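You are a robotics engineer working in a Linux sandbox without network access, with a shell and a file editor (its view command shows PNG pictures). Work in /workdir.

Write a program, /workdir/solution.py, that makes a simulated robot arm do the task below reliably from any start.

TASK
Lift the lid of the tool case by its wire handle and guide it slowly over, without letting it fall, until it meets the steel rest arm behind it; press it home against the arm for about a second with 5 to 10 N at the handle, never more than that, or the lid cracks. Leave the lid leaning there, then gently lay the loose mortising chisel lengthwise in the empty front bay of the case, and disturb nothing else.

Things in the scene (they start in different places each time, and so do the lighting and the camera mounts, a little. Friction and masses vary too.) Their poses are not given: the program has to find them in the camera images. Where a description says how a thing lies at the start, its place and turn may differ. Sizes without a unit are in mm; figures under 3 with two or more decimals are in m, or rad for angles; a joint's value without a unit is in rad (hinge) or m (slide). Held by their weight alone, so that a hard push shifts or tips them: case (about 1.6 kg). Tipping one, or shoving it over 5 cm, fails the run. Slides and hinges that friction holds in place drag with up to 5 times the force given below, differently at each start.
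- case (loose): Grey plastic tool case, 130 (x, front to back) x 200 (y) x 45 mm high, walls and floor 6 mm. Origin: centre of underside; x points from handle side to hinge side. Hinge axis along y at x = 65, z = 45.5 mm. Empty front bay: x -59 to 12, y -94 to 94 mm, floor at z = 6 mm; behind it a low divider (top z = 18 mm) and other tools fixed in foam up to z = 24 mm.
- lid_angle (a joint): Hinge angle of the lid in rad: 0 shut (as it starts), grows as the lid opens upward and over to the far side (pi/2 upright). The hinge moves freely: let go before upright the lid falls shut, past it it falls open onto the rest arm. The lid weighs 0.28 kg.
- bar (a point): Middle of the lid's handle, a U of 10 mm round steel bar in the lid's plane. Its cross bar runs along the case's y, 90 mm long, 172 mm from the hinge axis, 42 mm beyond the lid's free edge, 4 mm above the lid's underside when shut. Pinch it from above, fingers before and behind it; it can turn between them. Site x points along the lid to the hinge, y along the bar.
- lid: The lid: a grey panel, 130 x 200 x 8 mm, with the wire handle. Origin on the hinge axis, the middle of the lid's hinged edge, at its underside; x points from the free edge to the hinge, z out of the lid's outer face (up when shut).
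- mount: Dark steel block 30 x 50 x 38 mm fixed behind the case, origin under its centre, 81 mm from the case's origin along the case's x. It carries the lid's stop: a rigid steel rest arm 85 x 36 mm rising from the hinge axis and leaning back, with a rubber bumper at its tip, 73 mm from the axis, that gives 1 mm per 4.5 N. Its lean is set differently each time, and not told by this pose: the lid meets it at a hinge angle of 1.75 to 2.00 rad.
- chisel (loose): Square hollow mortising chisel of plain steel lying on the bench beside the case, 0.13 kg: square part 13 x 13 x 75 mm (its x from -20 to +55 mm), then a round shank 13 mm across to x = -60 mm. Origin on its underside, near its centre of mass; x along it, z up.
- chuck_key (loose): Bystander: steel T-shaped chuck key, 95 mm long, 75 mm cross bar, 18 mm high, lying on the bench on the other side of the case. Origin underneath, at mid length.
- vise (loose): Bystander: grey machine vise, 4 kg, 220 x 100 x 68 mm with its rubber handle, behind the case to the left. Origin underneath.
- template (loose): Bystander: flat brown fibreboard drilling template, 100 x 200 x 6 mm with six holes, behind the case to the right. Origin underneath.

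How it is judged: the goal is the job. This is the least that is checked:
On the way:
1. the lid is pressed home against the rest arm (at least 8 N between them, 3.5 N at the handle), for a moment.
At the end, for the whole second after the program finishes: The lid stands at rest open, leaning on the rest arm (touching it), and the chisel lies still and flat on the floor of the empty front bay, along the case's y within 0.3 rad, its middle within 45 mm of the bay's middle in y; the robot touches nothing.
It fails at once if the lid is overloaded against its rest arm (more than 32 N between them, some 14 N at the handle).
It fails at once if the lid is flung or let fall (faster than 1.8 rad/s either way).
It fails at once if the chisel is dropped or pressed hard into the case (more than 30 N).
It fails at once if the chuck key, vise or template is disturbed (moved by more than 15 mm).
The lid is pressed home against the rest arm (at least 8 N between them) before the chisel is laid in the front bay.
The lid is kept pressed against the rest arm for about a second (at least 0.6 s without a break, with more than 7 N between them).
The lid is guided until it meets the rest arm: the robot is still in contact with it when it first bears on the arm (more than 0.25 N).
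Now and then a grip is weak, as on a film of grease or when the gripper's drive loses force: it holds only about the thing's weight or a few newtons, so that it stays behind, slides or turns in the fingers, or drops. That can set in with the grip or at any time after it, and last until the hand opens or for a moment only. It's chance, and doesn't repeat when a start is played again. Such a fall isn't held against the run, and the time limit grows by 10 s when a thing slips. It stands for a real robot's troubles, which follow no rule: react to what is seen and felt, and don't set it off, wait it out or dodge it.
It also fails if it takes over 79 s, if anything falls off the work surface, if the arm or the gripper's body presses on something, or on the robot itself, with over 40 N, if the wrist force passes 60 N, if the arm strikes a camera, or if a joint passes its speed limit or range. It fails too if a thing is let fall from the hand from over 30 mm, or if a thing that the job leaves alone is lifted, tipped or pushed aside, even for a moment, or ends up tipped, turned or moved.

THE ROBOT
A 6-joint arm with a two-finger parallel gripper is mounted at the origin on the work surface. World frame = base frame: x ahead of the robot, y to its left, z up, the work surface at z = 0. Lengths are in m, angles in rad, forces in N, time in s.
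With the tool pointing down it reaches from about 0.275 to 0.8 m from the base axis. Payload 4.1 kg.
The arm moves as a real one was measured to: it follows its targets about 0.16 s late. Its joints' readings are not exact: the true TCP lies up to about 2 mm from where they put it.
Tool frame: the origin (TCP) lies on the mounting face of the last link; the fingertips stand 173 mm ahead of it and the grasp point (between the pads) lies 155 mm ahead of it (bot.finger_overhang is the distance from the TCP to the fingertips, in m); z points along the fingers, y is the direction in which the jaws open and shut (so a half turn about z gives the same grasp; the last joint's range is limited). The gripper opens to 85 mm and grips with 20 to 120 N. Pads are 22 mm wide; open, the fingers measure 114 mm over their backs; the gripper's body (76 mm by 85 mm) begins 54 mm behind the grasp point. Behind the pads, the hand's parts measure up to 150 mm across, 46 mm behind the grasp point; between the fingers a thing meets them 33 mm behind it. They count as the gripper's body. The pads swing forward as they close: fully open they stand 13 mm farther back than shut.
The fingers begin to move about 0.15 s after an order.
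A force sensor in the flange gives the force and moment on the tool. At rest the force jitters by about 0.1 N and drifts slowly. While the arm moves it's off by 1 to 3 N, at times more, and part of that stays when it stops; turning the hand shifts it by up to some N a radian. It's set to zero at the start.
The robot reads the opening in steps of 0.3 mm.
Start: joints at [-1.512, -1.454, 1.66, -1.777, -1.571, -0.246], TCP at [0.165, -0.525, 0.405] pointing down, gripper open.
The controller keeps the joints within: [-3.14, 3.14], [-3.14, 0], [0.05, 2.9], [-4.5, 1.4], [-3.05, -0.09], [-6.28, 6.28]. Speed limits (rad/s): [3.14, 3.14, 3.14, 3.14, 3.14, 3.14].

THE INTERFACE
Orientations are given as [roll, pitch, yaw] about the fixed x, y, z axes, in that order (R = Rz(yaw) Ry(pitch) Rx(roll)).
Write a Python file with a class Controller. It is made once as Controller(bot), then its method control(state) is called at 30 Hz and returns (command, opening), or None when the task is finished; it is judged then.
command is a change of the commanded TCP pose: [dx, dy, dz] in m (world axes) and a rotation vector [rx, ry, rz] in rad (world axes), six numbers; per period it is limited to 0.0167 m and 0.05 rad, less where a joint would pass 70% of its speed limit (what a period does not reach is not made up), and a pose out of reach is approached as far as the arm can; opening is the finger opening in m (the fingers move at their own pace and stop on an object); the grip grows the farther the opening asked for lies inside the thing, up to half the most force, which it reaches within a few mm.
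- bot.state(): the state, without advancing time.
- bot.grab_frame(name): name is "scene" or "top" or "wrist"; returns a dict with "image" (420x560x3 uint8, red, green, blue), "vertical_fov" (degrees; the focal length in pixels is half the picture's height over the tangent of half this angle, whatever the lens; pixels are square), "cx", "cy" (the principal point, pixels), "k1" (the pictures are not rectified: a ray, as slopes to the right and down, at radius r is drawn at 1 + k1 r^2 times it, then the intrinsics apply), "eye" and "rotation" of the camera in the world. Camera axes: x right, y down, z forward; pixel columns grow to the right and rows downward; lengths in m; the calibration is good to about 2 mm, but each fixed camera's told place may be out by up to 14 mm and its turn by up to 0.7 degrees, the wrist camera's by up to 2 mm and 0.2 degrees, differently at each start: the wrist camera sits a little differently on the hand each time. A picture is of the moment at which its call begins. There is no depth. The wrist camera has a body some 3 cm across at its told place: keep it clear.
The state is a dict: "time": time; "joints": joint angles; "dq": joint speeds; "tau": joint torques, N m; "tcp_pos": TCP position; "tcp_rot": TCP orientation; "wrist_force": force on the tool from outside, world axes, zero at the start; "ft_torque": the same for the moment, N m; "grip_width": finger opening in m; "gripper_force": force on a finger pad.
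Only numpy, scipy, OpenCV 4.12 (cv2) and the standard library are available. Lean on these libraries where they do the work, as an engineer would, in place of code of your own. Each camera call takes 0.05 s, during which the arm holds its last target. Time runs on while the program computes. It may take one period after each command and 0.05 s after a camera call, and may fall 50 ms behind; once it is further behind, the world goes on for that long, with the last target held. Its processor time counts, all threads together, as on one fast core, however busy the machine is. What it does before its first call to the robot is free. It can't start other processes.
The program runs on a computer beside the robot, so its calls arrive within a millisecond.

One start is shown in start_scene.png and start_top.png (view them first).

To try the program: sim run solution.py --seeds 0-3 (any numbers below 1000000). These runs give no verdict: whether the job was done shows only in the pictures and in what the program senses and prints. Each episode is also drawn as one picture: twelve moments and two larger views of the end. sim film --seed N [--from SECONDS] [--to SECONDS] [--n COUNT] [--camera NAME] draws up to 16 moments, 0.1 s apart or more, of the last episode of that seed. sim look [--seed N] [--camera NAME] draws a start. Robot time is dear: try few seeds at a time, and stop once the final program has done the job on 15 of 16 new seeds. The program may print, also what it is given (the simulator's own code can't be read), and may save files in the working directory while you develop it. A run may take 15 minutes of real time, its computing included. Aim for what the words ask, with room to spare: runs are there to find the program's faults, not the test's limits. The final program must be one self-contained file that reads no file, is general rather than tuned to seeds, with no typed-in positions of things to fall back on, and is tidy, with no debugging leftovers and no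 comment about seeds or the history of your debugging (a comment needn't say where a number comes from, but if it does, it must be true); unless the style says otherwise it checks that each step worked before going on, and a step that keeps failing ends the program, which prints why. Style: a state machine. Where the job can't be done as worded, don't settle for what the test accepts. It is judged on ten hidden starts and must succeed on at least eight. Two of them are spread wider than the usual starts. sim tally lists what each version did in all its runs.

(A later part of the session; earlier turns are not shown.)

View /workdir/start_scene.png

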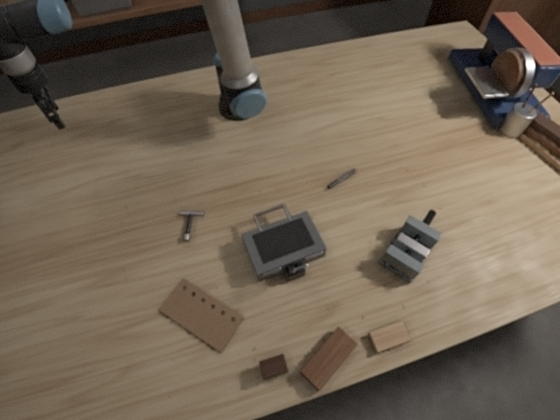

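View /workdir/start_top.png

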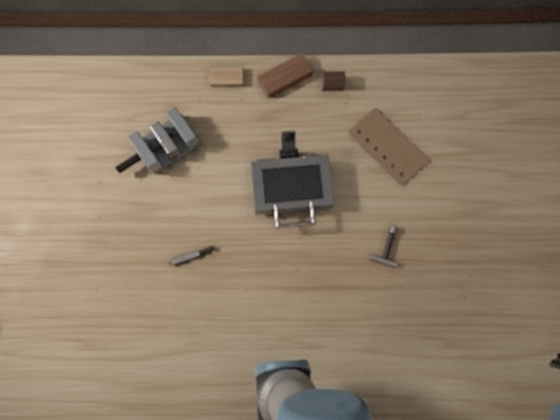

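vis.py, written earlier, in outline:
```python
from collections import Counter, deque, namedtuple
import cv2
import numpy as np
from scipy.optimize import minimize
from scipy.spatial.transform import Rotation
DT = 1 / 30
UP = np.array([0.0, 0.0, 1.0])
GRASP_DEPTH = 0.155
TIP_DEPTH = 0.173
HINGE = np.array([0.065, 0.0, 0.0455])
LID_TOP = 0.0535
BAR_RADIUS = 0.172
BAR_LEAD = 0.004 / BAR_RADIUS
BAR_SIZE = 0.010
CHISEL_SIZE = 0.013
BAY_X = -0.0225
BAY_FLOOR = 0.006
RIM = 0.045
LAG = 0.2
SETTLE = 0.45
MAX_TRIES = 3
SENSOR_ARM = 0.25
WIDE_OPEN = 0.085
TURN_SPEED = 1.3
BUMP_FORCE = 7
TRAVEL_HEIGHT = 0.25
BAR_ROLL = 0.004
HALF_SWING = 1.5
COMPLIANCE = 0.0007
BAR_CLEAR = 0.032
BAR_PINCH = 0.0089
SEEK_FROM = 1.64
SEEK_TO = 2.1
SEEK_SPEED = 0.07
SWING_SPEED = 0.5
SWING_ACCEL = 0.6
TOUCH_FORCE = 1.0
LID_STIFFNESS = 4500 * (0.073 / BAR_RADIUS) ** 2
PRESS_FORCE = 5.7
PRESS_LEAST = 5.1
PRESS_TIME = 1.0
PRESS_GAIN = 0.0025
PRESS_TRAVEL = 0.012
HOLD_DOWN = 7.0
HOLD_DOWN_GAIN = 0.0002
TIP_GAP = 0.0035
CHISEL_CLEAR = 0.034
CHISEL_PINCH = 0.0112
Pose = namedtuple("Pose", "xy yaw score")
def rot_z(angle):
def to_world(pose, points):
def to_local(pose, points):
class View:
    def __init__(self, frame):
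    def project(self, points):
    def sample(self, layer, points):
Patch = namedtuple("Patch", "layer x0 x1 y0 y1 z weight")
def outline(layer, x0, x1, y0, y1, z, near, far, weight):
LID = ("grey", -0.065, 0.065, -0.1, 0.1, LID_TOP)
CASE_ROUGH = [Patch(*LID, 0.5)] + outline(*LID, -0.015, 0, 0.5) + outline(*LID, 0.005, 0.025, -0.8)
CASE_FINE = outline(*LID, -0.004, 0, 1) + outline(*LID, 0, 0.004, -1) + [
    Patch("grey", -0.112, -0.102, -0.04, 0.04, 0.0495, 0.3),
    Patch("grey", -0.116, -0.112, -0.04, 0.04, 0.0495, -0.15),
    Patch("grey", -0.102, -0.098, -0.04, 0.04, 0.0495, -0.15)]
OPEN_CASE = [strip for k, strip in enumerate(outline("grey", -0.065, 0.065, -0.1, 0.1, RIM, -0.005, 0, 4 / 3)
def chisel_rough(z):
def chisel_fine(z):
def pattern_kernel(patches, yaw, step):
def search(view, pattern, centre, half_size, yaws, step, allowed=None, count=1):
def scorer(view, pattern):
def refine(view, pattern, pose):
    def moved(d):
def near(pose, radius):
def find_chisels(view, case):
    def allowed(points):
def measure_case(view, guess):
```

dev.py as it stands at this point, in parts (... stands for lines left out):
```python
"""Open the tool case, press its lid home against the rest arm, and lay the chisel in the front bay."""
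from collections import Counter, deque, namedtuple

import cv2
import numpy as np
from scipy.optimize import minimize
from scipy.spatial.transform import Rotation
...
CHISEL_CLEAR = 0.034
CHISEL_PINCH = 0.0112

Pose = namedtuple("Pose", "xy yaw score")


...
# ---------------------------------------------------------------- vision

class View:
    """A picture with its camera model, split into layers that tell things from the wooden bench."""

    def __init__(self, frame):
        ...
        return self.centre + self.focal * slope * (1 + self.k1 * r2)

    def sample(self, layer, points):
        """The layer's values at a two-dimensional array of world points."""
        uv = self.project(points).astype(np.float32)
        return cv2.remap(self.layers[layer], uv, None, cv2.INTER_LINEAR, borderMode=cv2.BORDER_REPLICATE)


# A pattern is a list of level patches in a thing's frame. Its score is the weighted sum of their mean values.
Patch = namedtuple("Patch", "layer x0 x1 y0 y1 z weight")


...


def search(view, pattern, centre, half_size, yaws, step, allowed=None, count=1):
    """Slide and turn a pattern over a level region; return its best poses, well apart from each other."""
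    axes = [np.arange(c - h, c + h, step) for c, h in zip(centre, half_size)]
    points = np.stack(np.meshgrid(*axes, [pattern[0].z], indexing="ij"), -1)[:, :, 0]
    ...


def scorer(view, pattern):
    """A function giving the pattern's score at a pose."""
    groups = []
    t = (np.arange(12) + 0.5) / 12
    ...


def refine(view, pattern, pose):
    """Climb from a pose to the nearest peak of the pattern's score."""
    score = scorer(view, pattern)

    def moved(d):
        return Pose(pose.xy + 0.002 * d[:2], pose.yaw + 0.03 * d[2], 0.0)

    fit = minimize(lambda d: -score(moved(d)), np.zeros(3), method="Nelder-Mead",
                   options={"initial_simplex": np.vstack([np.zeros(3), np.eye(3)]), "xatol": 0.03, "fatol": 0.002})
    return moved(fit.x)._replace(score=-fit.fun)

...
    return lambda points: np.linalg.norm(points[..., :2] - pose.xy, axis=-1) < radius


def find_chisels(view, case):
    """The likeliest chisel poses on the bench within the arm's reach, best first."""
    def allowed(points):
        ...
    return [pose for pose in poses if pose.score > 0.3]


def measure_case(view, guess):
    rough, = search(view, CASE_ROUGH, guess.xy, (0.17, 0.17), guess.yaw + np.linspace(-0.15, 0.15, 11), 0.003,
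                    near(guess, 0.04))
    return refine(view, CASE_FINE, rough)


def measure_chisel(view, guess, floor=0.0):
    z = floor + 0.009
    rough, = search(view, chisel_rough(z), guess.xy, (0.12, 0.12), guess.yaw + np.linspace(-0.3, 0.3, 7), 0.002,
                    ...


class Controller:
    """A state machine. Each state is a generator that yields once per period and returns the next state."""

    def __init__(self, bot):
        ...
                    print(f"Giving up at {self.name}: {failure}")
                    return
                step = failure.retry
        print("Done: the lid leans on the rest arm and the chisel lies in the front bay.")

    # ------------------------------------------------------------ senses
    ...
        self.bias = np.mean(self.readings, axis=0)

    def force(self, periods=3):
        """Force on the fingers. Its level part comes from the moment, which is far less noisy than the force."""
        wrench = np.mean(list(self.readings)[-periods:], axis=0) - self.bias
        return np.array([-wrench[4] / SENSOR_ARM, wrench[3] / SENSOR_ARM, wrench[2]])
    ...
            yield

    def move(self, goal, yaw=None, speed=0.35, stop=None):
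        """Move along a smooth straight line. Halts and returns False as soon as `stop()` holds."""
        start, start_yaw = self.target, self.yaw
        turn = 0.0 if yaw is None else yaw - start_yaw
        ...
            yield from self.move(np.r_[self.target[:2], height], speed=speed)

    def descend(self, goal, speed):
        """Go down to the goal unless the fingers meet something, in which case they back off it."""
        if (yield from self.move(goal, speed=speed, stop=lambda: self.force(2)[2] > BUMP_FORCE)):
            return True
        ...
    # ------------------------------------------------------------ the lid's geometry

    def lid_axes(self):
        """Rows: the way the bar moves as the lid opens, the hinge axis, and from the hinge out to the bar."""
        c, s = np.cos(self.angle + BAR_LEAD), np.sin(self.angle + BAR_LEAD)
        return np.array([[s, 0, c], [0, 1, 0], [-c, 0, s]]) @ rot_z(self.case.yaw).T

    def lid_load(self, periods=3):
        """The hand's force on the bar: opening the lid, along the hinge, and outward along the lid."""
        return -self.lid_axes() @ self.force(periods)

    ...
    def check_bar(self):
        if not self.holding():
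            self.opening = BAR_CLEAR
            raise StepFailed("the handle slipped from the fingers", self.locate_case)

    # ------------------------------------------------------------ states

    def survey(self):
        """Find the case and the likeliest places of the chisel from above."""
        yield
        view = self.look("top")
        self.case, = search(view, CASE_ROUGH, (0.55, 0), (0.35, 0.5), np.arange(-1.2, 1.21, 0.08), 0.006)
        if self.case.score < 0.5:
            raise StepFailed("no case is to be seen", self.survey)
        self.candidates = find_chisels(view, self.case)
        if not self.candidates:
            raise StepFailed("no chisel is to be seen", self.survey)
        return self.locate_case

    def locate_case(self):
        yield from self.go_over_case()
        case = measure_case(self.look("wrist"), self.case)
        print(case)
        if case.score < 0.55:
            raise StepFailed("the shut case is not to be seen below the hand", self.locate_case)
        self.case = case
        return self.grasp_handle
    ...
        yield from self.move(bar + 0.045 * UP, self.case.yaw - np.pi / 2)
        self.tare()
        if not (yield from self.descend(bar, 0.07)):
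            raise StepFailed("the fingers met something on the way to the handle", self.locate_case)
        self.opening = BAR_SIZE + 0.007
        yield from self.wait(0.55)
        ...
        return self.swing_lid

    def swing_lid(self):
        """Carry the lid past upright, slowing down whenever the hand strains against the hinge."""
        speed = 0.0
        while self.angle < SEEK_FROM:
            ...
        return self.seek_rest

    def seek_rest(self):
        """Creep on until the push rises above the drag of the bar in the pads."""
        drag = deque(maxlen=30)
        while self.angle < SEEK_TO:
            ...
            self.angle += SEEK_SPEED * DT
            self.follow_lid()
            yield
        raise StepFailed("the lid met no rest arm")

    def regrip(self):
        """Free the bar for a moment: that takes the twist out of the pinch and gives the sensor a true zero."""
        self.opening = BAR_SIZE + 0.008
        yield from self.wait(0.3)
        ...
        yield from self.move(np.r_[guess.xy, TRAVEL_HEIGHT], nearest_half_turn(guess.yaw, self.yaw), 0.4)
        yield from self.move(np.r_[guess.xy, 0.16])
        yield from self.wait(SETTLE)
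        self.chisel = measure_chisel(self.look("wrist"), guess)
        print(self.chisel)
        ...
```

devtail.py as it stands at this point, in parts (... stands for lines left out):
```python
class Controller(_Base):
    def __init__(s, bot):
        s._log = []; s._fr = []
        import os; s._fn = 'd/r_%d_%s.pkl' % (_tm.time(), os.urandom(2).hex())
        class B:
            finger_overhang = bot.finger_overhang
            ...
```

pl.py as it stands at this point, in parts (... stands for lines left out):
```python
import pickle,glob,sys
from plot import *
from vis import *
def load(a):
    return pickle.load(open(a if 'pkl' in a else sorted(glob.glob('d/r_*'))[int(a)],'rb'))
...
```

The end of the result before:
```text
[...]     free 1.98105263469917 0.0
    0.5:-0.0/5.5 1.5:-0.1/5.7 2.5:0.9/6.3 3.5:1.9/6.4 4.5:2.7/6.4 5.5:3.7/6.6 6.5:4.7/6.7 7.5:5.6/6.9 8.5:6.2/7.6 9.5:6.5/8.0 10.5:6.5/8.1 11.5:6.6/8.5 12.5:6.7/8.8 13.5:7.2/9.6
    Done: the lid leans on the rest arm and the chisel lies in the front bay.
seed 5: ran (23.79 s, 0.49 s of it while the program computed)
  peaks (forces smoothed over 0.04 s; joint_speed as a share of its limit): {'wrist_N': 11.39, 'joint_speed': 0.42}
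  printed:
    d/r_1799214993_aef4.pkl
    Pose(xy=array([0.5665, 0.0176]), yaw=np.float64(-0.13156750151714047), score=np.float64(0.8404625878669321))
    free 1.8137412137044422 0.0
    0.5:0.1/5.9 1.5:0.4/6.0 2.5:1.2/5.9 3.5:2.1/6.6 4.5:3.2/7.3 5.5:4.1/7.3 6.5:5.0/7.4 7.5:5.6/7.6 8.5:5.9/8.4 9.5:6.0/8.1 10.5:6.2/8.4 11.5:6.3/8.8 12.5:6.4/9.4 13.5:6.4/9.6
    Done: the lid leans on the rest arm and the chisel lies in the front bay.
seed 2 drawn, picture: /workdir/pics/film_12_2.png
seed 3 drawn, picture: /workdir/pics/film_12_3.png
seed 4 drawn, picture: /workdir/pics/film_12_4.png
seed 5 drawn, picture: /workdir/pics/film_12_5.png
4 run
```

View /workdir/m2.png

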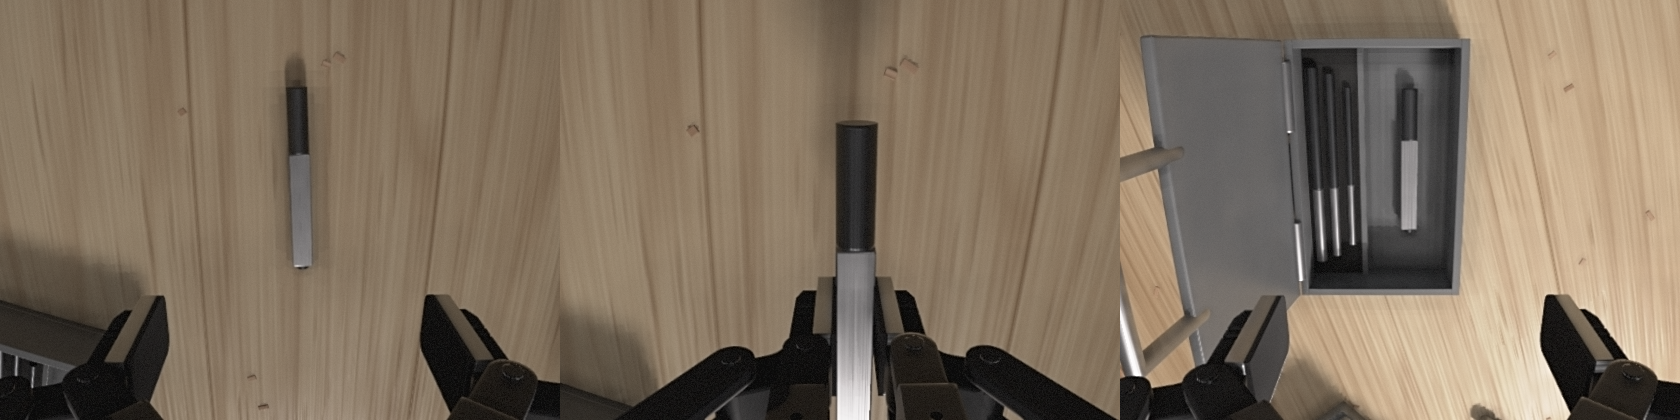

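```bash
cd /workdir; cat > solution.py <<'E'
"""Open the tool case, press its lid home against the rest arm, and lay the chisel in the front bay.

The top camera finds the things roughly, the wrist camera measures them, and every contact is made by feel.
Units are m, rad, N and s.
"""
from collections import Counter, deque, namedtuple

import cv2
import numpy as np
from scipy.optimize import minimize
from scipy.spatial.transform import Rotation

cv2.setNumThreads(1)

DT = 1 / 30
UP = np.array([0.0, 0.0, 1.0])
MAX_TRIES = 3

# The arm and the hand
LAG = 0.16
SETTLE = 0.45
TURN_SPEED = 1.2
TRAVEL_HEIGHT = 0.25        # of the grasp point; clears the open lid
LOOK_HEIGHT = 0.16          # of the grasp point, for looking at the chisel
GRASP_DEPTH = 0.155
TIP_DEPTH = 0.173
SENSOR_ARM = 0.253          # lever from the point the moment is read about to the grasp point
CAMERA_OFFSET = 0.08        # of the wrist camera along the hand's x
WIDE_OPEN = 0.085
BUMP_FORCE = 7.0
FIRM_GRIP = 8.0             # a pad force below this is a weak grip

# The case, in its own frame
RIM = 0.045
LID_TOP = 0.0535
HINGE = np.array([0.065, 0.0, 0.0455])
BAR_RADIUS = 0.172
BAR_LEAD = 0.004 / BAR_RADIUS
BAR_SIZE = 0.010
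BAY_X = -0.0225
BAY_FLOOR = 0.006
LID_STIFFNESS = 4500 * (0.073 / BAR_RADIUS) ** 2    # the bumper, as felt at the bar

# Opening the lid
BAR_CLEAR = 0.032
BAR_PINCH = 0.0089          # light, so that the bar can turn
BAR_ROLL = BAR_SIZE / 2     # how far the bar rolls down the pads per radian
CENTRED_ANGLE = 1.4         # lid angle at which it has rolled to the grasp point
COMPLIANCE = 0.0005         # m/s per N
SWING_SPEED = 0.5
SWING_ACCEL = 0.6
SEEK_FROM, SEEK_TO = 1.63, 2.1
SEEK_SPEED = 0.07
TOUCH_FORCE = 1.5

# Pressing it home. The rest arm rides on the loose case, which rocks back under 5 N unless it is held down.
PRESS_FORCE = 5.4
PRESS_LEAST = 5.05
PRESS_TIME = 1.0
PRESS_GAIN = 0.0025         # m/s per N
HOLD_DOWN = 7.4             # along the lid; together with the press it stays under 10 N
HOLD_DOWN_MOST = 11.0       # only for a case that rocks in spite of that
HOLD_DOWN_GAIN = 0.0002     # m/s per N

# The chisel
CHISEL_SIZE = 0.013
CHISEL_CLEAR = 0.034
CHISEL_PINCH = 0.0112
CHISEL_LOOSE = 0.0127
CHISEL_RELEASE = 0.021
CHISEL_GRIP = TIP_DEPTH - GRASP_DEPTH + 0.0035      # height of the grasp point over what the chisel lies on
CARRY_HEIGHT = CHISEL_GRIP + RIM + 0.025

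Pose = namedtuple("Pose", "xy yaw score", defaults=[0.0])


def rot_z(angle):
    c, s = np.cos(angle), np.sin(angle)
    return np.array([[c, -s, 0.0], [s, c, 0.0], [0.0, 0.0, 1.0]])


def to_world(pose, points):
    return np.asarray(points) @ rot_z(pose.yaw).T + [*pose.xy, 0.0]


def to_local(pose, points):
    return (np.asarray(points) - [*pose.xy, 0.0]) @ rot_z(pose.yaw)


def nearest_half_turn(yaw, reference):
    return reference + (yaw - reference + np.pi / 2) % np.pi - np.pi / 2


def dead_band(value, width):
    return value - np.clip(value, -width, width)


def level_grid(xs, ys, z):
    return np.stack(np.meshgrid(xs, ys, [z], indexing="ij"), -1)[:, :, 0]


# ---------------------------------------------------------------- vision

class View:
    """A picture with its camera model, split into layers that tell things from the wooden bench."""

    def __init__(self, frame):
        image = frame["image"]
        self.eye = np.asarray(frame["eye"], float)
        self.rot = Rotation.from_euler("xyz", frame["rotation"]).as_matrix()
        self.focal = 0.5 * image.shape[0] / np.tan(np.radians(frame["vertical_fov"]) / 2)
        self.centre = np.array([frame["cx"], frame["cy"]])
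        self.k1 = frame["k1"]

        # Wood stays warm in colour in light and in shadow; plastic and steel are neutral.
        rgb = cv2.GaussianBlur(image.astype(np.float32), (0, 0), 0.7) + 4
        warmth = np.log(rgb[..., 0] / rgb[..., 2])
        warmth /= np.percentile(warmth[::4, ::4], 70)
        light = rgb.mean(-1)
        light /= np.median(light[warmth > 0.85])
        grey = np.clip((0.85 - warmth) / 0.45, 0, 1)
        dark = np.clip((0.62 - light) / 0.2, 0, 1)
        self.layers = {"light": light, "grey": grey, "thing": np.maximum(grey, dark)}

    def compare(self, earlier):
        """Add a layer that marks what differs from an earlier picture taken from the same place."""
        ratio = np.log(self.layers["light"] / earlier.layers["light"])
        self.layers["change"] = np.clip((np.abs(ratio - np.median(ratio)) - 0.05) / 0.15, 0, 1)

    def project(self, points):
        p = (points - self.eye) @ self.rot
        slope = p[..., :2] / p[..., 2:]
        r2 = np.minimum((slope ** 2).sum(-1, keepdims=True), 1.0)
        return self.centre + self.focal * slope * (1 + self.k1 * r2)

    def sample(self, layer, points):
        """The layer's values at a two-dimensional array of world points."""
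        uv = self.project(points).astype(np.float32)
        return cv2.remap(self.layers[layer], uv, None, cv2.INTER_LINEAR, borderMode=cv2.BORDER_CONSTANT)


# A pattern is a list of level patches in a thing's frame. Its score is the weighted sum of their mean values.
Patch = namedtuple("Patch", "layer x0 x1 y0 y1 z weight")


def case_edges(z, inner, outer, weight, back=True):
    """Strips along the case's sides, from `inner` to `outer` beyond them (negative: within them)."""
    x, y = 0.065, 0.1
    strips = [(-x - outer, -x - inner, -y, y), (-x, x, -y - outer, -y - inner), (-x, x, y + inner, y + outer)]
    if back:
        strips.append((x + inner, x + outer, -y, y))
    return [Patch("grey", *strip, z, weight / len(strips)) for strip in strips]


CASE_ROUGH = [Patch("grey", -0.065, 0.065, -0.1, 0.1, LID_TOP, 0.5),
              *case_edges(LID_TOP, -0.015, 0, 0.5), *case_edges(LID_TOP, 0.005, 0.025, -0.8)]
SHUT_CASE = [*case_edges(LID_TOP, -0.004, 0, 1), *case_edges(LID_TOP, 0, 0.004, -1),
             Patch("grey", -0.112, -0.102, -0.04, 0.04, 0.0495, 0.3),
             Patch("grey", -0.116, -0.112, -0.04, 0.04, 0.0495, -0.15),
             Patch("grey", -0.102, -0.098, -0.04, 0.04, 0.0495, -0.15)]
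OPEN_CASE = [*case_edges(RIM, -0.005, 0, 1, back=False), *case_edges(RIM, 0, 0.005, -1, back=False)]

CHISEL_Z = 0.009
CHISEL_ROUGH = [Patch("grey", -0.02, 0.055, -0.005, 0.005, CHISEL_Z, 0.6),
                Patch("thing", -0.06, -0.02, -0.005, 0.005, CHISEL_Z, 0.4),
                Patch("thing", -0.06, 0.055, 0.012, 0.026, CHISEL_Z, -0.8),
                Patch("thing", -0.06, 0.055, -0.026, -0.012, CHISEL_Z, -0.8),
                Patch("thing", -0.082, -0.067, -0.015, 0.015, CHISEL_Z, -0.25),
                Patch("thing", 0.062, 0.077, -0.015, 0.015, CHISEL_Z, -0.25)]


def chisel_outline(layer, z):
    return [Patch(layer, -0.06, 0.055, -0.0065, 0.0065, z, 1.0),
            Patch(layer, -0.06, 0.055, 0.0065, 0.012, z, -0.5),
            Patch(layer, -0.06, 0.055, -0.012, -0.0065, z, -0.5),
            Patch(layer, -0.06, -0.052, -0.005, 0.005, z, 0.1),
            Patch(layer, -0.068, -0.06, -0.005, 0.005, z, -0.1),
            Patch(layer, 0.047, 0.055, -0.005, 0.005, z, 0.1),
            Patch(layer, 0.055, 0.063, -0.005, 0.005, z, -0.1)]


def pattern_kernel(patches, yaw, step):
    reach = max(np.hypot(max(-p.x0, p.x1), max(-p.y0, p.y1)) for p in patches)
    n = int(reach / step) + 1
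    i, j = np.mgrid[-n:n + 1, -n:n + 1] * step
    u, v = i * np.cos(yaw) + j * np.sin(yaw), j * np.cos(yaw) - i * np.sin(yaw)
    kernel = np.zeros(u.shape, np.float32)
    for p in patches:
        cover = (np.clip(np.minimum(u - p.x0, p.x1 - u) / step + 0.5, 0, 1)
                 * np.clip(np.minimum(v - p.y0, p.y1 - v) / step + 0.5, 0, 1))
        kernel += p.weight * cover / cover.sum()
    return kernel


def search(view, pattern, centre, half_size, yaws, step, allowed=None, count=1):
    """Slide and turn a pattern over a level region; return its best poses, well apart from each other."""
    points = level_grid(*[np.arange(c - h, c + h, step) for c, h in zip(centre, half_size)], pattern[0].z)
    maps = {layer: view.sample(layer, points) for layer in {p.layer for p in pattern}}
    scores = np.array([
        sum(cv2.filter2D(values, -1, pattern_kernel([p for p in pattern if p.layer == layer], yaw, step))
            for layer, values in maps.items())
        for yaw in yaws])
    best = scores.max(0)
    if allowed:
        best[~allowed(points)] = -np.inf
    poses = []
    for _ in range(count):
        i, j = np.unravel_index(best.argmax(), best.shape)
        poses.append(Pose(points[i, j, :2], yaws[scores[:, i, j].argmax()], float(best[i, j])))
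        best[np.linalg.norm(points - points[i, j], axis=-1) < 0.07] = -np.inf
    return poses


def near(pose, radius):
    return lambda points: np.linalg.norm(points[..., :2] - pose.xy, axis=-1) < radius


def scorer(view, pattern):
    """A function giving the pattern's score at a pose."""
    t = (np.arange(12) + 0.5) / 12
    groups = []
    for layer in {p.layer for p in pattern}:
        patches = [p for p in pattern if p.layer == layer]
        points = [level_grid(p.x0 + t * (p.x1 - p.x0), p.y0 + t * (p.y1 - p.y0), p.z).reshape(-1, 3) for p in patches]
        groups.append((layer, np.array(points), np.array([p.weight for p in patches])))
    return lambda pose: float(sum(view.sample(layer, to_world(pose, points)).mean(1) @ weights
                                  for layer, points, weights in groups))


def refine(view, pattern, pose):
    """Climb from a pose to the nearest peak of the pattern's score."""
    score = scorer(view, pattern)

    def moved(d):
        return Pose(pose.xy + 0.002 * d[:2], pose.yaw + 0.03 * d[2])

    fit = minimize(lambda d: -score(moved(d)), np.zeros(3), method="Nelder-Mead",
                   options={"initial_simplex": np.vstack([np.zeros(3), np.eye(3)]), "xatol": 0.03, "fatol": 0.002})
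    return moved(fit.x)._replace(score=-fit.fun)


def find_case(view):
    """The case, anywhere before the robot with its handle toward it."""
    return search(view, CASE_ROUGH, (0.55, 0), (0.35, 0.5), np.arange(-1.2, 1.21, 0.08), 0.006)[0]


def measure_case(view, guess, rough_pattern, fine_pattern):
    rough, = search(view, rough_pattern, guess.xy, (0.18, 0.18), guess.yaw + np.linspace(-0.15, 0.15, 11), 0.003,
                    near(guess, 0.05))
    return refine(view, fine_pattern, rough)


def lid_seen_at(view, case, angle):
    """Whether the lid's panel stands at about this angle."""
    panel = level_grid(np.linspace(0.06, 0.11, 6), np.linspace(-0.08, 0.01, 10), 0.0)
    points = HINGE + panel[..., :1] * [-np.cos(angle), 0, np.sin(angle)] + panel * [0, 1, 0]
    return view.sample("grey", to_world(case, points)).mean() > 0.8


def find_chisels(view, case):
    """The likeliest chisel poses on the bench, within reach and clear of the case and its lid; best first."""
    def allowed(points):
        reach = np.linalg.norm(points[..., :2], axis=-1)
        x, y, _ = np.moveaxis(to_local(case, points), -1, 0)
        taken = (x > -0.12) & (np.abs(y) < 0.1) | (x > 0.06) & (np.abs(y) < 0.18)
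        return (reach > 0.275) & (reach < 0.8) & ~taken

    poses = search(view, CHISEL_ROUGH, (0.47, 0), (0.33, 0.62), np.arange(-np.pi, np.pi, np.pi / 20), 0.003,
                   allowed, 3)
    return [pose for pose in poses if pose.score > 0.3]


def is_chisel(view, pose):
    """A rod of the chisel's length, with nothing across it as there is on the chuck key."""
    rod = view.sample("thing", to_world(pose, level_grid(np.linspace(-0.055, 0.05, 22), [0.0], CHISEL_Z)))
    sides = view.sample("grey", to_world(pose, level_grid(np.linspace(-0.07, 0.065, 46), [-0.015, 0.015], CHISEL_Z)))
    return rod.mean() > 0.9 and np.count_nonzero(sides.min(1) > 0.6) < 2


def measure_chisel(view, guess):
    """The chisel on the bench near a guess, or None."""
    outline = chisel_outline("grey", CHISEL_Z)
    blade_brighter = scorer(view, [Patch("light", 0.02, 0.05, -0.005, 0.005, CHISEL_Z, 1),
                                   Patch("light", -0.055, -0.025, -0.005, 0.005, CHISEL_Z, -1)])
    for rough in search(view, outline, guess.xy, (0.17, 0.17), guess.yaw + np.arange(0, np.pi, np.pi / 32), 0.0025,
                        near(guess, 0.11), 2):
        pose = refine(view, outline, rough)
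        if blade_brighter(pose) < 0:
            pose = refine(view, outline, Pose(to_world(pose, [-0.005, 0, 0])[:2], pose.yaw + np.pi))
        if is_chisel(view, pose):
            return pose
    return None


def find_in_bay(view, empty, case):
    """The chisel in the front bay, seen as the change from the empty bay, or None."""
    def in_bay(points):
        local = to_local(case, points)
        return (np.abs(local[..., 0] - BAY_X) < 0.033) & (np.abs(local[..., 1]) < 0.045)

    view.compare(empty)
    outline = chisel_outline("change", BAY_FLOOR + CHISEL_Z)
    rough, = search(view, outline, to_world(case, [BAY_X, 0, 0])[:2], (0.13, 0.13),
                    case.yaw + np.pi / 2 + np.linspace(-0.6, 0.6, 17), 0.002, in_bay)
    pose = refine(view, outline, rough)
    return pose if pose.score > 0.25 else None


# ---------------------------------------------------------------- control

class StepFailed(Exception):
    """A step did not work. `retry` is the state to go on from, or None if the job must end."""

    def __init__(self, reason, retry=None):
        super().__init__(reason)
        self.retry = retry


class Controller:
    """A state machine. Each state is a generator that yields once per period and returns the next state."""

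    def __init__(self, bot):
        self.bot = bot
        self.state = bot.state()
        self.readings = deque(maxlen=8)
        self.bias = np.zeros(6)

        # What is asked of the hand: its grasp point, its turn about the vertical, its roll about its own x.
        self.target = self.yaw = self.roll = self.sent = None
        self.adopt_pose()
        self.opening = WIDE_OPEN
        self.home = (self.target, self.yaw)

        self.case = None
        self.angle = 0.0            # the lid angle asked for
        self.give = np.zeros(2)     # how far the hand has yielded along the hinge and outward along the lid
        self.empty_bay = None
        self.candidates = []
        self.chisel = None
        self.chisel_floor = 0.0
        self.name = ""
        self.machine = self.run()

    def control(self, state):
        self.state = state
        self.readings.append(np.r_[state["wrist_force"], state["ft_torque"]])
        try:
            next(self.machine)
        except StopIteration:
            return None
        rotation = Rotation.from_euler("xyz", [np.pi + self.roll, 0, self.yaw])
        position = self.target - rotation.apply([0, 0, GRASP_DEPTH])
        command = np.r_[position - self.sent[0], (rotation * self.sent[1].inv()).as_rotvec()]
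        self.sent = (position, rotation)
        return command, self.opening

    def run(self):
        failures = Counter()
        step = self.survey
        while step:
            self.name = step.__name__
            try:
                step = yield from step()
            except StepFailed as failure:
                failures[self.name] += 1
                if failure.retry is None or failures[self.name] >= MAX_TRIES:
                    print(f"Giving up in {self.name}: {failure}.")
                    return
                print(f"{self.state['time']:.1f} s, {self.name}: {failure}; going on with {failure.retry.__name__}.")
                step = failure.retry
        print("Done: the lid leans on the rest arm and the chisel lies in the front bay.")

    # ------------------------------------------------------------ senses

    def tare(self):
        self.bias = np.mean(self.readings, axis=0)

    def force(self, periods=3):
        """Force on the fingers. Its level part comes from the moment, which is far less noisy than the force."""
        wrench = np.mean(list(self.readings)[-periods:], axis=0) - self.bias
        return np.array([-wrench[4] / SENSOR_ARM, wrench[3] / SENSOR_ARM, wrench[2]])

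    def grasp_point(self):
        return self.state["tcp_pos"] + Rotation.from_euler("xyz", self.state["tcp_rot"]).apply([0, 0, GRASP_DEPTH])

    def touching(self):
        return self.state["gripper_force"] > 0.05

    def grip_weak(self):
        return self.state["gripper_force"] < FIRM_GRIP

    def look(self, camera):
        return View(self.bot.grab_frame(camera))

    def held_width(self):
        """How wide the held chisel looks ahead of the fingers; this changes if it turns or sinks in them."""
        strip = level_grid(np.linspace(0.03, 0.044, 10), np.linspace(-0.013, 0.013, 80), CHISEL_Z - CHISEL_GRIP)
        return self.look("wrist").sample("grey", strip @ rot_z(self.yaw).T + self.grasp_point()).mean()

    # ------------------------------------------------------------ motions

    def adopt_pose(self):
        """Take the pose the resting arm is in as the one asked for."""
        yaw = self.state["tcp_rot"][2]
        self.yaw = yaw if self.yaw is None else self.yaw + (yaw - self.yaw + np.pi) % (2 * np.pi) - np.pi
        self.target, self.roll = self.grasp_point(), 0.0
        self.sent = (np.array(self.state["tcp_pos"]), Rotation.from_euler("xyz", self.state["tcp_rot"]))

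    def wait(self, seconds):
        for _ in range(round(seconds / DT)):
            yield

    def move(self, goal, yaw=None, speed=0.35, stop=None):
        """Move along a smooth straight line. Halts and returns False as soon as `stop()` holds."""
        start, start_yaw, start_roll = self.target, self.yaw, self.roll
        turn = 0.0 if yaw is None else yaw - start_yaw
        duration = max(np.pi / 2 * np.linalg.norm(goal - start) / speed, np.pi / 2 * abs(turn) / TURN_SPEED, 0.4)
        for s in 0.5 - 0.5 * np.cos(np.linspace(0, np.pi, int(duration / DT) + 2)[1:]):
            if stop and stop():
                return False
            self.target, self.yaw, self.roll = start + s * (goal - start), start_yaw + s * turn, (1 - s) * start_roll
            yield
        return True

    def arrive(self, goal, yaw, speed=0.35):
        """Move, come to rest, and make up for whatever the arm's limits have cut from the motion."""
        for _ in range(2):
            yield from self.move(goal, yaw, speed)
            yield from self.wait(SETTLE)
            turned = abs(np.sin((self.state["tcp_rot"][2] - yaw) / 2)) < 0.004
            if turned and np.linalg.norm(self.grasp_point() - goal) < 0.0015:
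                return
            self.adopt_pose()
        raise StepFailed("the arm cannot reach its goal")

    def rise(self, height, speed=0.3):
        if self.target[2] < height - 0.015:
            yield from self.move(np.r_[self.target[:2], height], speed=speed)

    def descend(self, goal, speed):
        """Go down to the goal unless the fingers meet something, in which case they back off it."""
        self.tare()
        if (yield from self.move(goal, speed=speed, stop=lambda: self.force(2)[2] > BUMP_FORCE)):
            return True
        self.target = self.grasp_point()
        yield from self.move(self.target + 0.03 * UP)
        return False

    def look_at_case(self):
        yield from self.rise(TRAVEL_HEIGHT)
        self.opening = WIDE_OPEN
        yield from self.arrive(to_world(self.case, [-0.02, -0.005, TRAVEL_HEIGHT]), self.case.yaw - np.pi / 2, 0.45)
        return self.look("wrist")

    def put_down(self, floor):
        """Lower the chisel until it rests, and let go. Returns whether it was felt to rest in the hand."""
        expected = floor + CHISEL_GRIP
        yield from self.wait(0.2)
        self.tare()
        clear = yield from self.move(np.r_[self.target[:2], expected + 0.011], speed=0.07,
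                                     stop=lambda: self.force()[2] > 4.0)
        if clear:
            yield from self.wait(SETTLE)
            self.tare()
            yield from self.sink(expected - 0.005, 0.004, 1.5)
        if self.touching() and self.grasp_point()[2] > expected + 0.0025:
            # It has turned or slid in the fingers: hold it loosely so that the floor sets it flat.
            self.target = np.r_[self.target[:2], self.grasp_point()[2]]
            self.opening = CHISEL_LOOSE
            yield from self.wait(0.3)
            yield from self.sink(expected + 0.001, 0.008, 10.0)
        rested = self.touching()
        yield from self.wait(0.2)
        self.opening = CHISEL_RELEASE
        yield from self.wait(0.5)
        yield from self.rise(CARRY_HEIGHT, 0.15)
        return rested

    def sink(self, lowest, speed, force):
        while self.touching() and self.target[2] > lowest:
            if self.force()[2] > force:
                self.target = np.r_[self.target[:2], self.grasp_point()[2]]
                return
            self.target = self.target - speed * DT * UP
            yield

    # ------------------------------------------------------------ moving with the lid

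    def lid_axes(self):
        """Rows: the way the bar moves as the lid opens, the hinge axis, and from the hinge out to the bar."""
        c, s = np.cos(self.angle + BAR_LEAD), np.sin(self.angle + BAR_LEAD)
        return np.array([[s, 0, c], [0, 1, 0], [-c, 0, s]]) @ rot_z(self.case.yaw).T

    def lid_load(self, periods=3):
        """The hand's force on the bar: opening the lid, along the hinge, and outward along the lid."""
        return -self.lid_axes() @ self.force(periods)

    def bar_grasp(self):
        """Where the grasp point belongs at the lid angle asked for."""
        _, along, outward = self.lid_axes()
        bar = to_world(self.case, HINGE) + (BAR_RADIUS + self.give[1]) * outward + self.give[0] * along
        return bar + BAR_ROLL * (self.angle - CENTRED_ANGLE) * UP

    def turn_lid(self, speed):
        """One period of turning the lid, giving way to the forces that do not turn it."""
        if not self.touching():
            self.opening = BAR_CLEAR
            raise StepFailed("the handle slipped from the fingers", self.locate_case)
        strain = dead_band(self.lid_load()[1:], np.array([0.5, 1.2]))
        self.give = np.clip(self.give - COMPLIANCE * strain * DT, -0.012, 0.012)
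        self.angle += speed * DT
        self.target = self.bar_grasp()

    def bend_lid(self, travel):
        """Move the bar on against the bumper. The hand rolls with the lid, so the pinch takes up no twist."""
        self.angle += travel / BAR_RADIUS
        self.roll -= travel / BAR_RADIUS
        self.target = self.bar_grasp()

    def ease_off(self):
        """Take the push off the lid, and after it the force that holds the case down."""
        travel = max(self.lid_load()[0] - 0.7, 0) / LID_STIFFNESS
        for _ in range(15):
            self.bend_lid(-travel / 15)
            yield
        for _ in range(10):
            self.give[1] -= HOLD_DOWN_GAIN * self.lid_load()[2] * DT
            self.target = self.bar_grasp()
            yield

    # ------------------------------------------------------------ states: the lid

    def survey(self):
        """Find the case and the likeliest places of the chisel from above."""
        yield
        view = self.look("top")
        self.case = find_case(view)
        if self.case.score < 0.5:
            raise StepFailed("no case is to be seen", self.survey)
        self.candidates = find_chisels(view, self.case)
        return self.locate_case

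    def locate_case(self):
        for _ in range(2):
            guess = self.case
            case = measure_case((yield from self.look_at_case()), guess, CASE_ROUGH, SHUT_CASE)
            if case.score < 0.45:
                raise StepFailed("the shut case is not to be seen below the hand", self.locate_case)
            self.case = case
            if np.linalg.norm(case.xy - guess.xy) < 0.015:
                break
        return self.grasp_handle

    def grasp_handle(self):
        self.angle, self.give = 0.0, np.zeros(2)
        self.opening = BAR_CLEAR
        yield from self.move(self.bar_grasp() + 0.045 * UP, self.case.yaw - np.pi / 2)
        yield from self.wait(0.2)
        if not (yield from self.descend(self.bar_grasp(), 0.07)):
            raise StepFailed("the fingers met something on the way to the handle", self.locate_case)
        self.opening = BAR_SIZE + 0.008
        yield from self.wait(0.55)
        self.tare()

        # The width at which one finger first meets the bar tells how far off centre the hand is.
        while not self.touching() and self.opening > BAR_PINCH:
            self.opening -= 0.006 * DT
            yield
        self.opening = self.state["grip_width"]
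        yield from self.wait(0.2)
        ahead = rot_z(self.case.yaw)[:, 0]
        shift = np.sign(self.force(5) @ ahead) * max(self.opening - BAR_SIZE, 0) / 2 * ahead
        self.case = self.case._replace(xy=self.case.xy + shift[:2])
        self.target = self.bar_grasp()
        yield from self.wait(0.2)
        return self.pinch_handle

    def pinch_handle(self):
        self.opening = BAR_PINCH
        yield from self.wait(0.45)
        if self.grip_weak():
            retry = self.pinch_handle if self.touching() else self.locate_case
            self.opening = BAR_CLEAR
            yield from self.wait(0.5)
            raise StepFailed("no firm hold on the handle", retry)
        return self.swing_lid

    def swing_lid(self):
        """Carry the lid past upright, slowing down whenever the hand strains against the hinge."""
        speed = 0.0
        while self.angle < SEEK_FROM:
            strain = np.linalg.norm(self.lid_load(6)[1:])
            wanted = min(SWING_SPEED * np.clip((8 - strain) / 4, 0.1, 1),
                         np.sqrt(SEEK_SPEED ** 2 + SWING_ACCEL * (SEEK_FROM - self.angle)))
            speed += np.clip(wanted - speed, -3 * SWING_ACCEL * DT, SWING_ACCEL * DT)
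            self.turn_lid(speed)
            yield
        return self.seek_rest

    def seek_rest(self):
        """Creep on until the push rises above the drag of the bar in the pads."""
        pushes = deque(maxlen=40)
        while self.angle < SEEK_TO:
            push = self.lid_load()[0]
            pushes.append(push)
            rise = push - np.percentile(pushes, 60)
            if rise > TOUCH_FORCE and len(pushes) > 15 or push > 4.5:
                self.angle -= SEEK_SPEED * LAG + max(rise, 0) / LID_STIFFNESS / BAR_RADIUS
                self.target = self.bar_grasp()
                yield from self.wait(0.3)
                return self.regrip
            self.turn_lid(SEEK_SPEED)
            yield
        raise StepFailed("the lid met no rest arm")

    def regrip(self):
        """Free the bar for a moment: that takes the twist out of the pinch and gives the sensor a true zero."""
        self.opening = BAR_SIZE + 0.007
        yield from self.wait(0.3)
        self.give[1] = 0.0
        yield from self.move(self.bar_grasp())
        yield from self.wait(SETTLE)
        self.tare()
        self.opening = BAR_PINCH
        yield from self.wait(0.4)
        if self.grip_weak():
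            raise StepFailed("no firm hold on the handle", self.regrip)
        return self.press_home

    def press_home(self):
        """Press the lid on the arm while bearing down along it, which keeps the case on the bench."""
        hold_down, travel, limit, held, pushes = HOLD_DOWN, 0.0, 0.012, 0.0, []
        for _ in range(round(5 / DT)):
            push, side, outward = self.lid_load(4)
            if self.grip_weak() or self.give[1] < -0.005:
                break

            # The bumper's stiffness tells how far the bar has yet to go; going farther would only rock the case.
            if push > 1.0:
                trailing = (self.target - self.grasp_point()) @ self.lid_axes()[0]
                limit = min(limit, travel - trailing + (PRESS_FORCE - push) / LID_STIFFNESS + 0.001)
            wanted = PRESS_FORCE * np.clip(0.3 - outward / HOLD_DOWN, 0.3, 1)
            step = min(PRESS_GAIN * (wanted - push) * DT, limit - travel)
            travel += step
            if travel > limit - 1e-6 and 3.0 < push < PRESS_LEAST + 0.15:
                hold_down = min(hold_down + 2.0 * DT, HOLD_DOWN_MOST)
            self.give[0] -= COMPLIANCE * dead_band(side, 0.3) * DT
            self.give[1] -= HOLD_DOWN_GAIN * (hold_down + outward) * DT
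            self.bend_lid(step)

            pushes = pushes + [push] if push > PRESS_LEAST else []
            held = len(pushes) * DT
            if held > PRESS_TIME:
                print(f"Pressed with {np.mean(pushes):.1f} N for {held:.1f} s, bearing down with {-outward:.1f} N.")
                yield from self.ease_off()
                return self.release_lid
            yield
        unopposed = push < 1.0 and travel > 0.008
        yield from self.ease_off()
        if unopposed:
            raise StepFailed("the lid is not on the rest arm yet", self.seek_rest)
        raise StepFailed(f"the press did not hold (it stood at {push:.1f} N)", self.regrip)

    def release_lid(self):
        self.opening = BAR_CLEAR
        yield from self.wait(0.5)
        if self.touching():
            raise StepFailed("the lid leans on the fingers")
        yield from self.move(self.target + 0.042 * UP, speed=0.12)
        return self.inspect_open_case

    def inspect_open_case(self):
        """Check that the lid stayed open and the case in place, and keep the picture of the empty bay."""
        view = yield from self.look_at_case()
        case = measure_case(view, self.case, OPEN_CASE, OPEN_CASE)
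        if case.score < 0.45 or not lid_seen_at(view, case, self.angle):
            raise StepFailed("the case is not seen standing open", self.inspect_open_case)
        if np.linalg.norm(case.xy - self.case.xy) > 0.005 or abs(case.yaw - self.case.yaw) > 0.03:
            self.case = case
            raise StepFailed("the case has shifted", self.inspect_open_case)
        self.empty_bay = view
        return self.locate_chisel

    # ------------------------------------------------------------ states: the chisel

    def survey_chisel(self):
        """Take the arm out of the top camera's way and look for the chisel afresh."""
        yield from self.rise(TRAVEL_HEIGHT)
        yield from self.arrive(*self.home, 0.45)
        self.candidates = find_chisels(self.look("top"), self.case)
        if not self.candidates:
            raise StepFailed("no chisel is to be seen", self.survey_chisel)
        return self.locate_chisel

    def hand_yaw(self, chisel):
        """The nearer of the two ways to grasp the chisel, unless that puts the wrist camera at the lid."""
        yaw = nearest_half_turn(chisel.yaw, self.case.yaw - np.pi / 2)
        x, y, _ = to_local(self.case, to_world(Pose(chisel.xy, yaw), [CAMERA_OFFSET, 0, 0]))
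        if x > 0.04 and abs(y) < 0.14:
            yaw -= np.pi * np.sign(yaw - self.case.yaw + np.pi / 2)
        return yaw

    def locate_chisel(self):
        self.opening = WIDE_OPEN
        while self.candidates:
            guess = self.candidates.pop(0)
            if np.linalg.norm(guess.xy - self.target[:2]) > 0.03:
                yield from self.rise(TRAVEL_HEIGHT)
                yield from self.move(np.r_[guess.xy, TRAVEL_HEIGHT], self.hand_yaw(guess), 0.4)
            for _ in range(2):
                yield from self.arrive(np.r_[guess.xy, LOOK_HEIGHT], self.hand_yaw(guess))
                seen = measure_chisel(self.look("wrist"), guess)
                if seen is None:
                    break
                if np.linalg.norm(seen.xy - guess.xy) < 0.035:
                    self.chisel, self.chisel_floor = seen, 0.0
                    return self.grasp_chisel
                guess = seen
        raise StepFailed("the chisel is not where it was looked for", self.survey_chisel)

    def grasp_chisel(self):
        grip = np.r_[self.chisel.xy, self.chisel_floor + CHISEL_GRIP]
        look_again = self.inspect_bay if self.chisel_floor else self.locate_chisel
        self.candidates = [self.chisel]
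        self.opening = CHISEL_RELEASE if self.chisel_floor else CHISEL_CLEAR
        yield from self.arrive(grip + 0.055 * UP, self.hand_yaw(self.chisel))
        if not (yield from self.descend(grip, 0.07)):
            raise StepFailed("the fingers met something on the way to the chisel", look_again)
        yield from self.wait(0.2)
        self.opening = CHISEL_PINCH
        yield from self.wait(0.6)
        if self.grip_weak() or self.state["grip_width"] > CHISEL_SIZE + 0.002:
            self.opening = CHISEL_RELEASE
            yield from self.wait(0.4)
            yield from self.rise(CARRY_HEIGHT, 0.15)
            raise StepFailed("no firm hold on the chisel", look_again)
        return self.lay_chisel if self.chisel_floor else self.carry_chisel

    def carry_chisel(self):
        """Bring the chisel before the case, over bare bench, where it can be set down if the grip fails."""
        width = self.held_width()
        x, y, _ = to_local(self.case, self.target)
        legs = [(np.r_[self.target[:2], CARRY_HEIGHT], None, 0.15)]
        if x > -0.115:
            legs.append((to_world(self.case, [-0.135, y, CARRY_HEIGHT]), None, 0.25))
        legs.append((to_world(self.case, [-0.125, 0, CARRY_HEIGHT]), self.case.yaw - np.pi / 2, 0.25))
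        for goal, yaw, speed in legs:
            if not (yield from self.move(goal, yaw, speed, stop=self.grip_weak)):
                raise StepFailed("the grip on the chisel gave way", self.set_chisel_aside)
        yield from self.wait(0.2)
        if self.grip_weak() or abs(self.held_width() / width - 1) > 0.12:
            raise StepFailed("the chisel has moved in the fingers", self.set_chisel_aside)
        return self.lay_chisel

    def set_chisel_aside(self):
        self.candidates = [Pose(self.grasp_point()[:2], self.yaw)]
        if self.touching() and self.target[2] > CHISEL_GRIP + 0.004:
            yield from self.put_down(0.0)
        else:
            self.opening = CHISEL_CLEAR
            yield from self.wait(0.4)
        yield from self.rise(LOOK_HEIGHT)
        return self.locate_chisel

    def lay_chisel(self):
        yield from self.rise(CARRY_HEIGHT, 0.15)
        yield from self.move(to_world(self.case, [BAY_X, 0, CARRY_HEIGHT]), self.case.yaw - np.pi / 2, 0.2)
        if not (yield from self.put_down(BAY_FLOOR)):
            raise StepFailed("the chisel slipped from the fingers", self.inspect_bay)
        return self.inspect_bay

    def inspect_bay(self):
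        view = yield from self.look_at_case()
        if not lid_seen_at(view, self.case, self.angle):
            raise StepFailed("the lid is no longer open")
        chisel = find_in_bay(view, self.empty_bay, self.case)
        if chisel is None:
            self.candidates = [Pose(to_world(self.case, [-0.125, 0, 0])[:2], self.yaw)]
            raise StepFailed("the chisel is not in the bay", self.locate_chisel)
        askew = nearest_half_turn(chisel.yaw - self.case.yaw - np.pi / 2, 0.0)
        if abs(askew) > 0.22 or abs(to_local(self.case, [*chisel.xy, 0])[1]) > 0.038:
            self.chisel, self.chisel_floor = chisel, BAY_FLOOR
            raise StepFailed("the chisel lies askew in the bay", self.grasp_chisel)
        return None
E
cat > devtail.py <<'E'


import pickle as _pk, time as _tm, os as _os
np.set_printoptions(precision=4, suppress=True, linewidth=200)
def _wrap(n):
    f = globals()[n]
    def g(*a, **k):
        r = f(*a, **k)
        print('   ', n, [round(p.score, 2) for p in r] if isinstance(r, list) else (r.xy, round(float(r.yaw), 3), round(float(r.score), 2)) if isinstance(r, Pose) else r); return r
    globals()[n] = g
for _n in ('find_chisels', 'measure_case', 'measure_chisel', 'find_in_bay'): _wrap(_n)
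_Base = Controller
class Controller(_Base):
    def __init__(s, bot):
        s._log = []; s._fr = []
        s._fn = 'd/r_%d_%s.pkl' % (_tm.time(), _os.urandom(2).hex())
        class B:
            def state(_): return bot.state()
            def grab_frame(_, n):
                f = bot.grab_frame(n); s._fr.append((n, s.state['time'], getattr(s,'name',''), f)); return f
        print(s._fn)
        super().__init__(B())
    def held_width(s):
        w = super().held_width(); print('    width %.3f' % w); return w
    def control(s, st):
        try: r = super().control(st)
        except Exception:
            _pk.dump((s._fr, s._log), open(s._fn, 'wb')); raise
        s._log.append(dict(st, cmd=s.target.copy(), op=s.opening, tag=s.name, bias=s.bias.copy(), angle=s.angle, give=s.give.copy(), case=tuple(s.case or ()) ))
        if r is None or len(s._log) % 300 == 0: _pk.dump((s._fr, s._log), open(s._fn, 'wb'))
        return r
E
sed -i 's/from vis import/from solution import/' pl.py
cat solution.py devtail.py > dev.py; sim run dev.py --seeds 1-4
```

```text
seed 1: ran (43.61 s, 0.41 s of it while the program computed)
  peaks (forces smoothed over 0.04 s; joint_speed as a share of its limit): {'wrist_N': 9.4, 'joint_speed': 0.4}
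  printed:
    d/r_1799215289_4c3b.pkl
        find_chisels [0.76, 0.51, 0.35]
        measure_case (array([0.5844, 0.1191]), 0.273, 0.86)
        measure_case (array([0.5842, 0.119 ]), 0.274, 0.86)
    Pressed with 5.3 N for 1.0 s, bearing down with 7.2 N.
        measure_case (array([0.5839, 0.1189]), 0.274, 0.8)
        measure_chisel (array([ 0.4746, -0.385 ]), -2.3, 1.0)
        width 0.504
        width 0.512
        find_in_bay (array([0.5576, 0.1108]), 1.839, 0.39)
    Done: the lid leans on the rest arm and the chisel lies in the front bay.
seed 2: ran (43.6 s, 0.23 s of it while the program computed)
  peaks (forces smoothed over 0.04 s; joint_speed as a share of its limit): {'wrist_N': 9.39, 'joint_speed': 0.43}
  printed:
    d/r_1799215289_3007.pkl
        find_chisels [0.86, 0.54, 0.35]
        measure_case (array([0.5853, 0.0585]), -0.243, 0.83)
        measure_case (array([0.5852, 0.0584]), -0.24, 0.84)
    Pressed with 5.4 N for 1.0 s, bearing down with 7.3 N.
        measure_case (array([0.5846, 0.0585]), -0.242, 0.84)
        measure_chisel (array([ 0.4365, -0.2314]), -2.919, 1.04)
        width 0.500
        width 0.457
        find_in_bay (array([0.5651, 0.0534]), 1.333, 0.47)
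    Done: the lid leans on the rest arm and the chisel lies in the front bay.
seed 3: ran (43.86 s, 0.51 s of it while the program computed)
  peaks (forces smoothed over 0.04 s; joint_speed as a share of its limit): {'wrist_N': 8.66, 'joint_speed': 0.48}
  printed:
    d/r_1799215289_8f7b.pkl
        find_chisels [0.88, 0.62, 0.37]
        measure_case (array([ 0.5831, -0.0641]), 0.056, 0.84)
    Pressed with 5.4 N for 1.0 s, bearing down with 7.1 N.
        measure_case (array([ 0.5823, -0.0643]), 0.054, 0.84)
        measure_chisel (array([ 0.4666, -0.2559]), 3.029, 1.02)
        width 0.396
        width 0.382
        find_in_bay (array([ 0.5647, -0.0865]), 1.567, 0.48)
    Done: the lid leans on the rest arm and the chisel lies in the front bay.
seed 4: ran (42.68 s, 0.38 s of it while the program computed)
  peaks (forces smoothed over 0.04 s; joint_speed as a share of its limit): {'wrist_N': 8.32, 'joint_speed': 0.48}
  printed:
    d/r_1799215289_af2d.pkl
        find_chisels [0.87, 0.56, 0.39]
        measure_case (array([ 0.6296, -0.1115]), -0.244, 0.79)
        measure_case (array([ 0.6293, -0.1118]), -0.239, 0.78)
    Pressed with 5.3 N for 1.0 s, bearing down with 6.9 N.
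        measure_case (array([ 0.6291, -0.1117]), -0.243, 0.84)
        measure_chisel (array([ 0.4891, -0.1808]), -1.155, 0.95)
        width 0.509
        width 0.479
        find_in_bay (array([ 0.6078, -0.1217]), 1.332, 0.51)
    Done: the lid leans on the rest arm and the chisel lies in the front bay.
seed 1 drawn, picture: /workdir/pics/film_16_1.png
seed 2 drawn, picture: /workdir/pics/film_16_2.png
seed 3 drawn, picture: /workdir/pics/film_16_3.png
seed 4 drawn, picture: /workdir/pics/film_16_4.png
4 run
```

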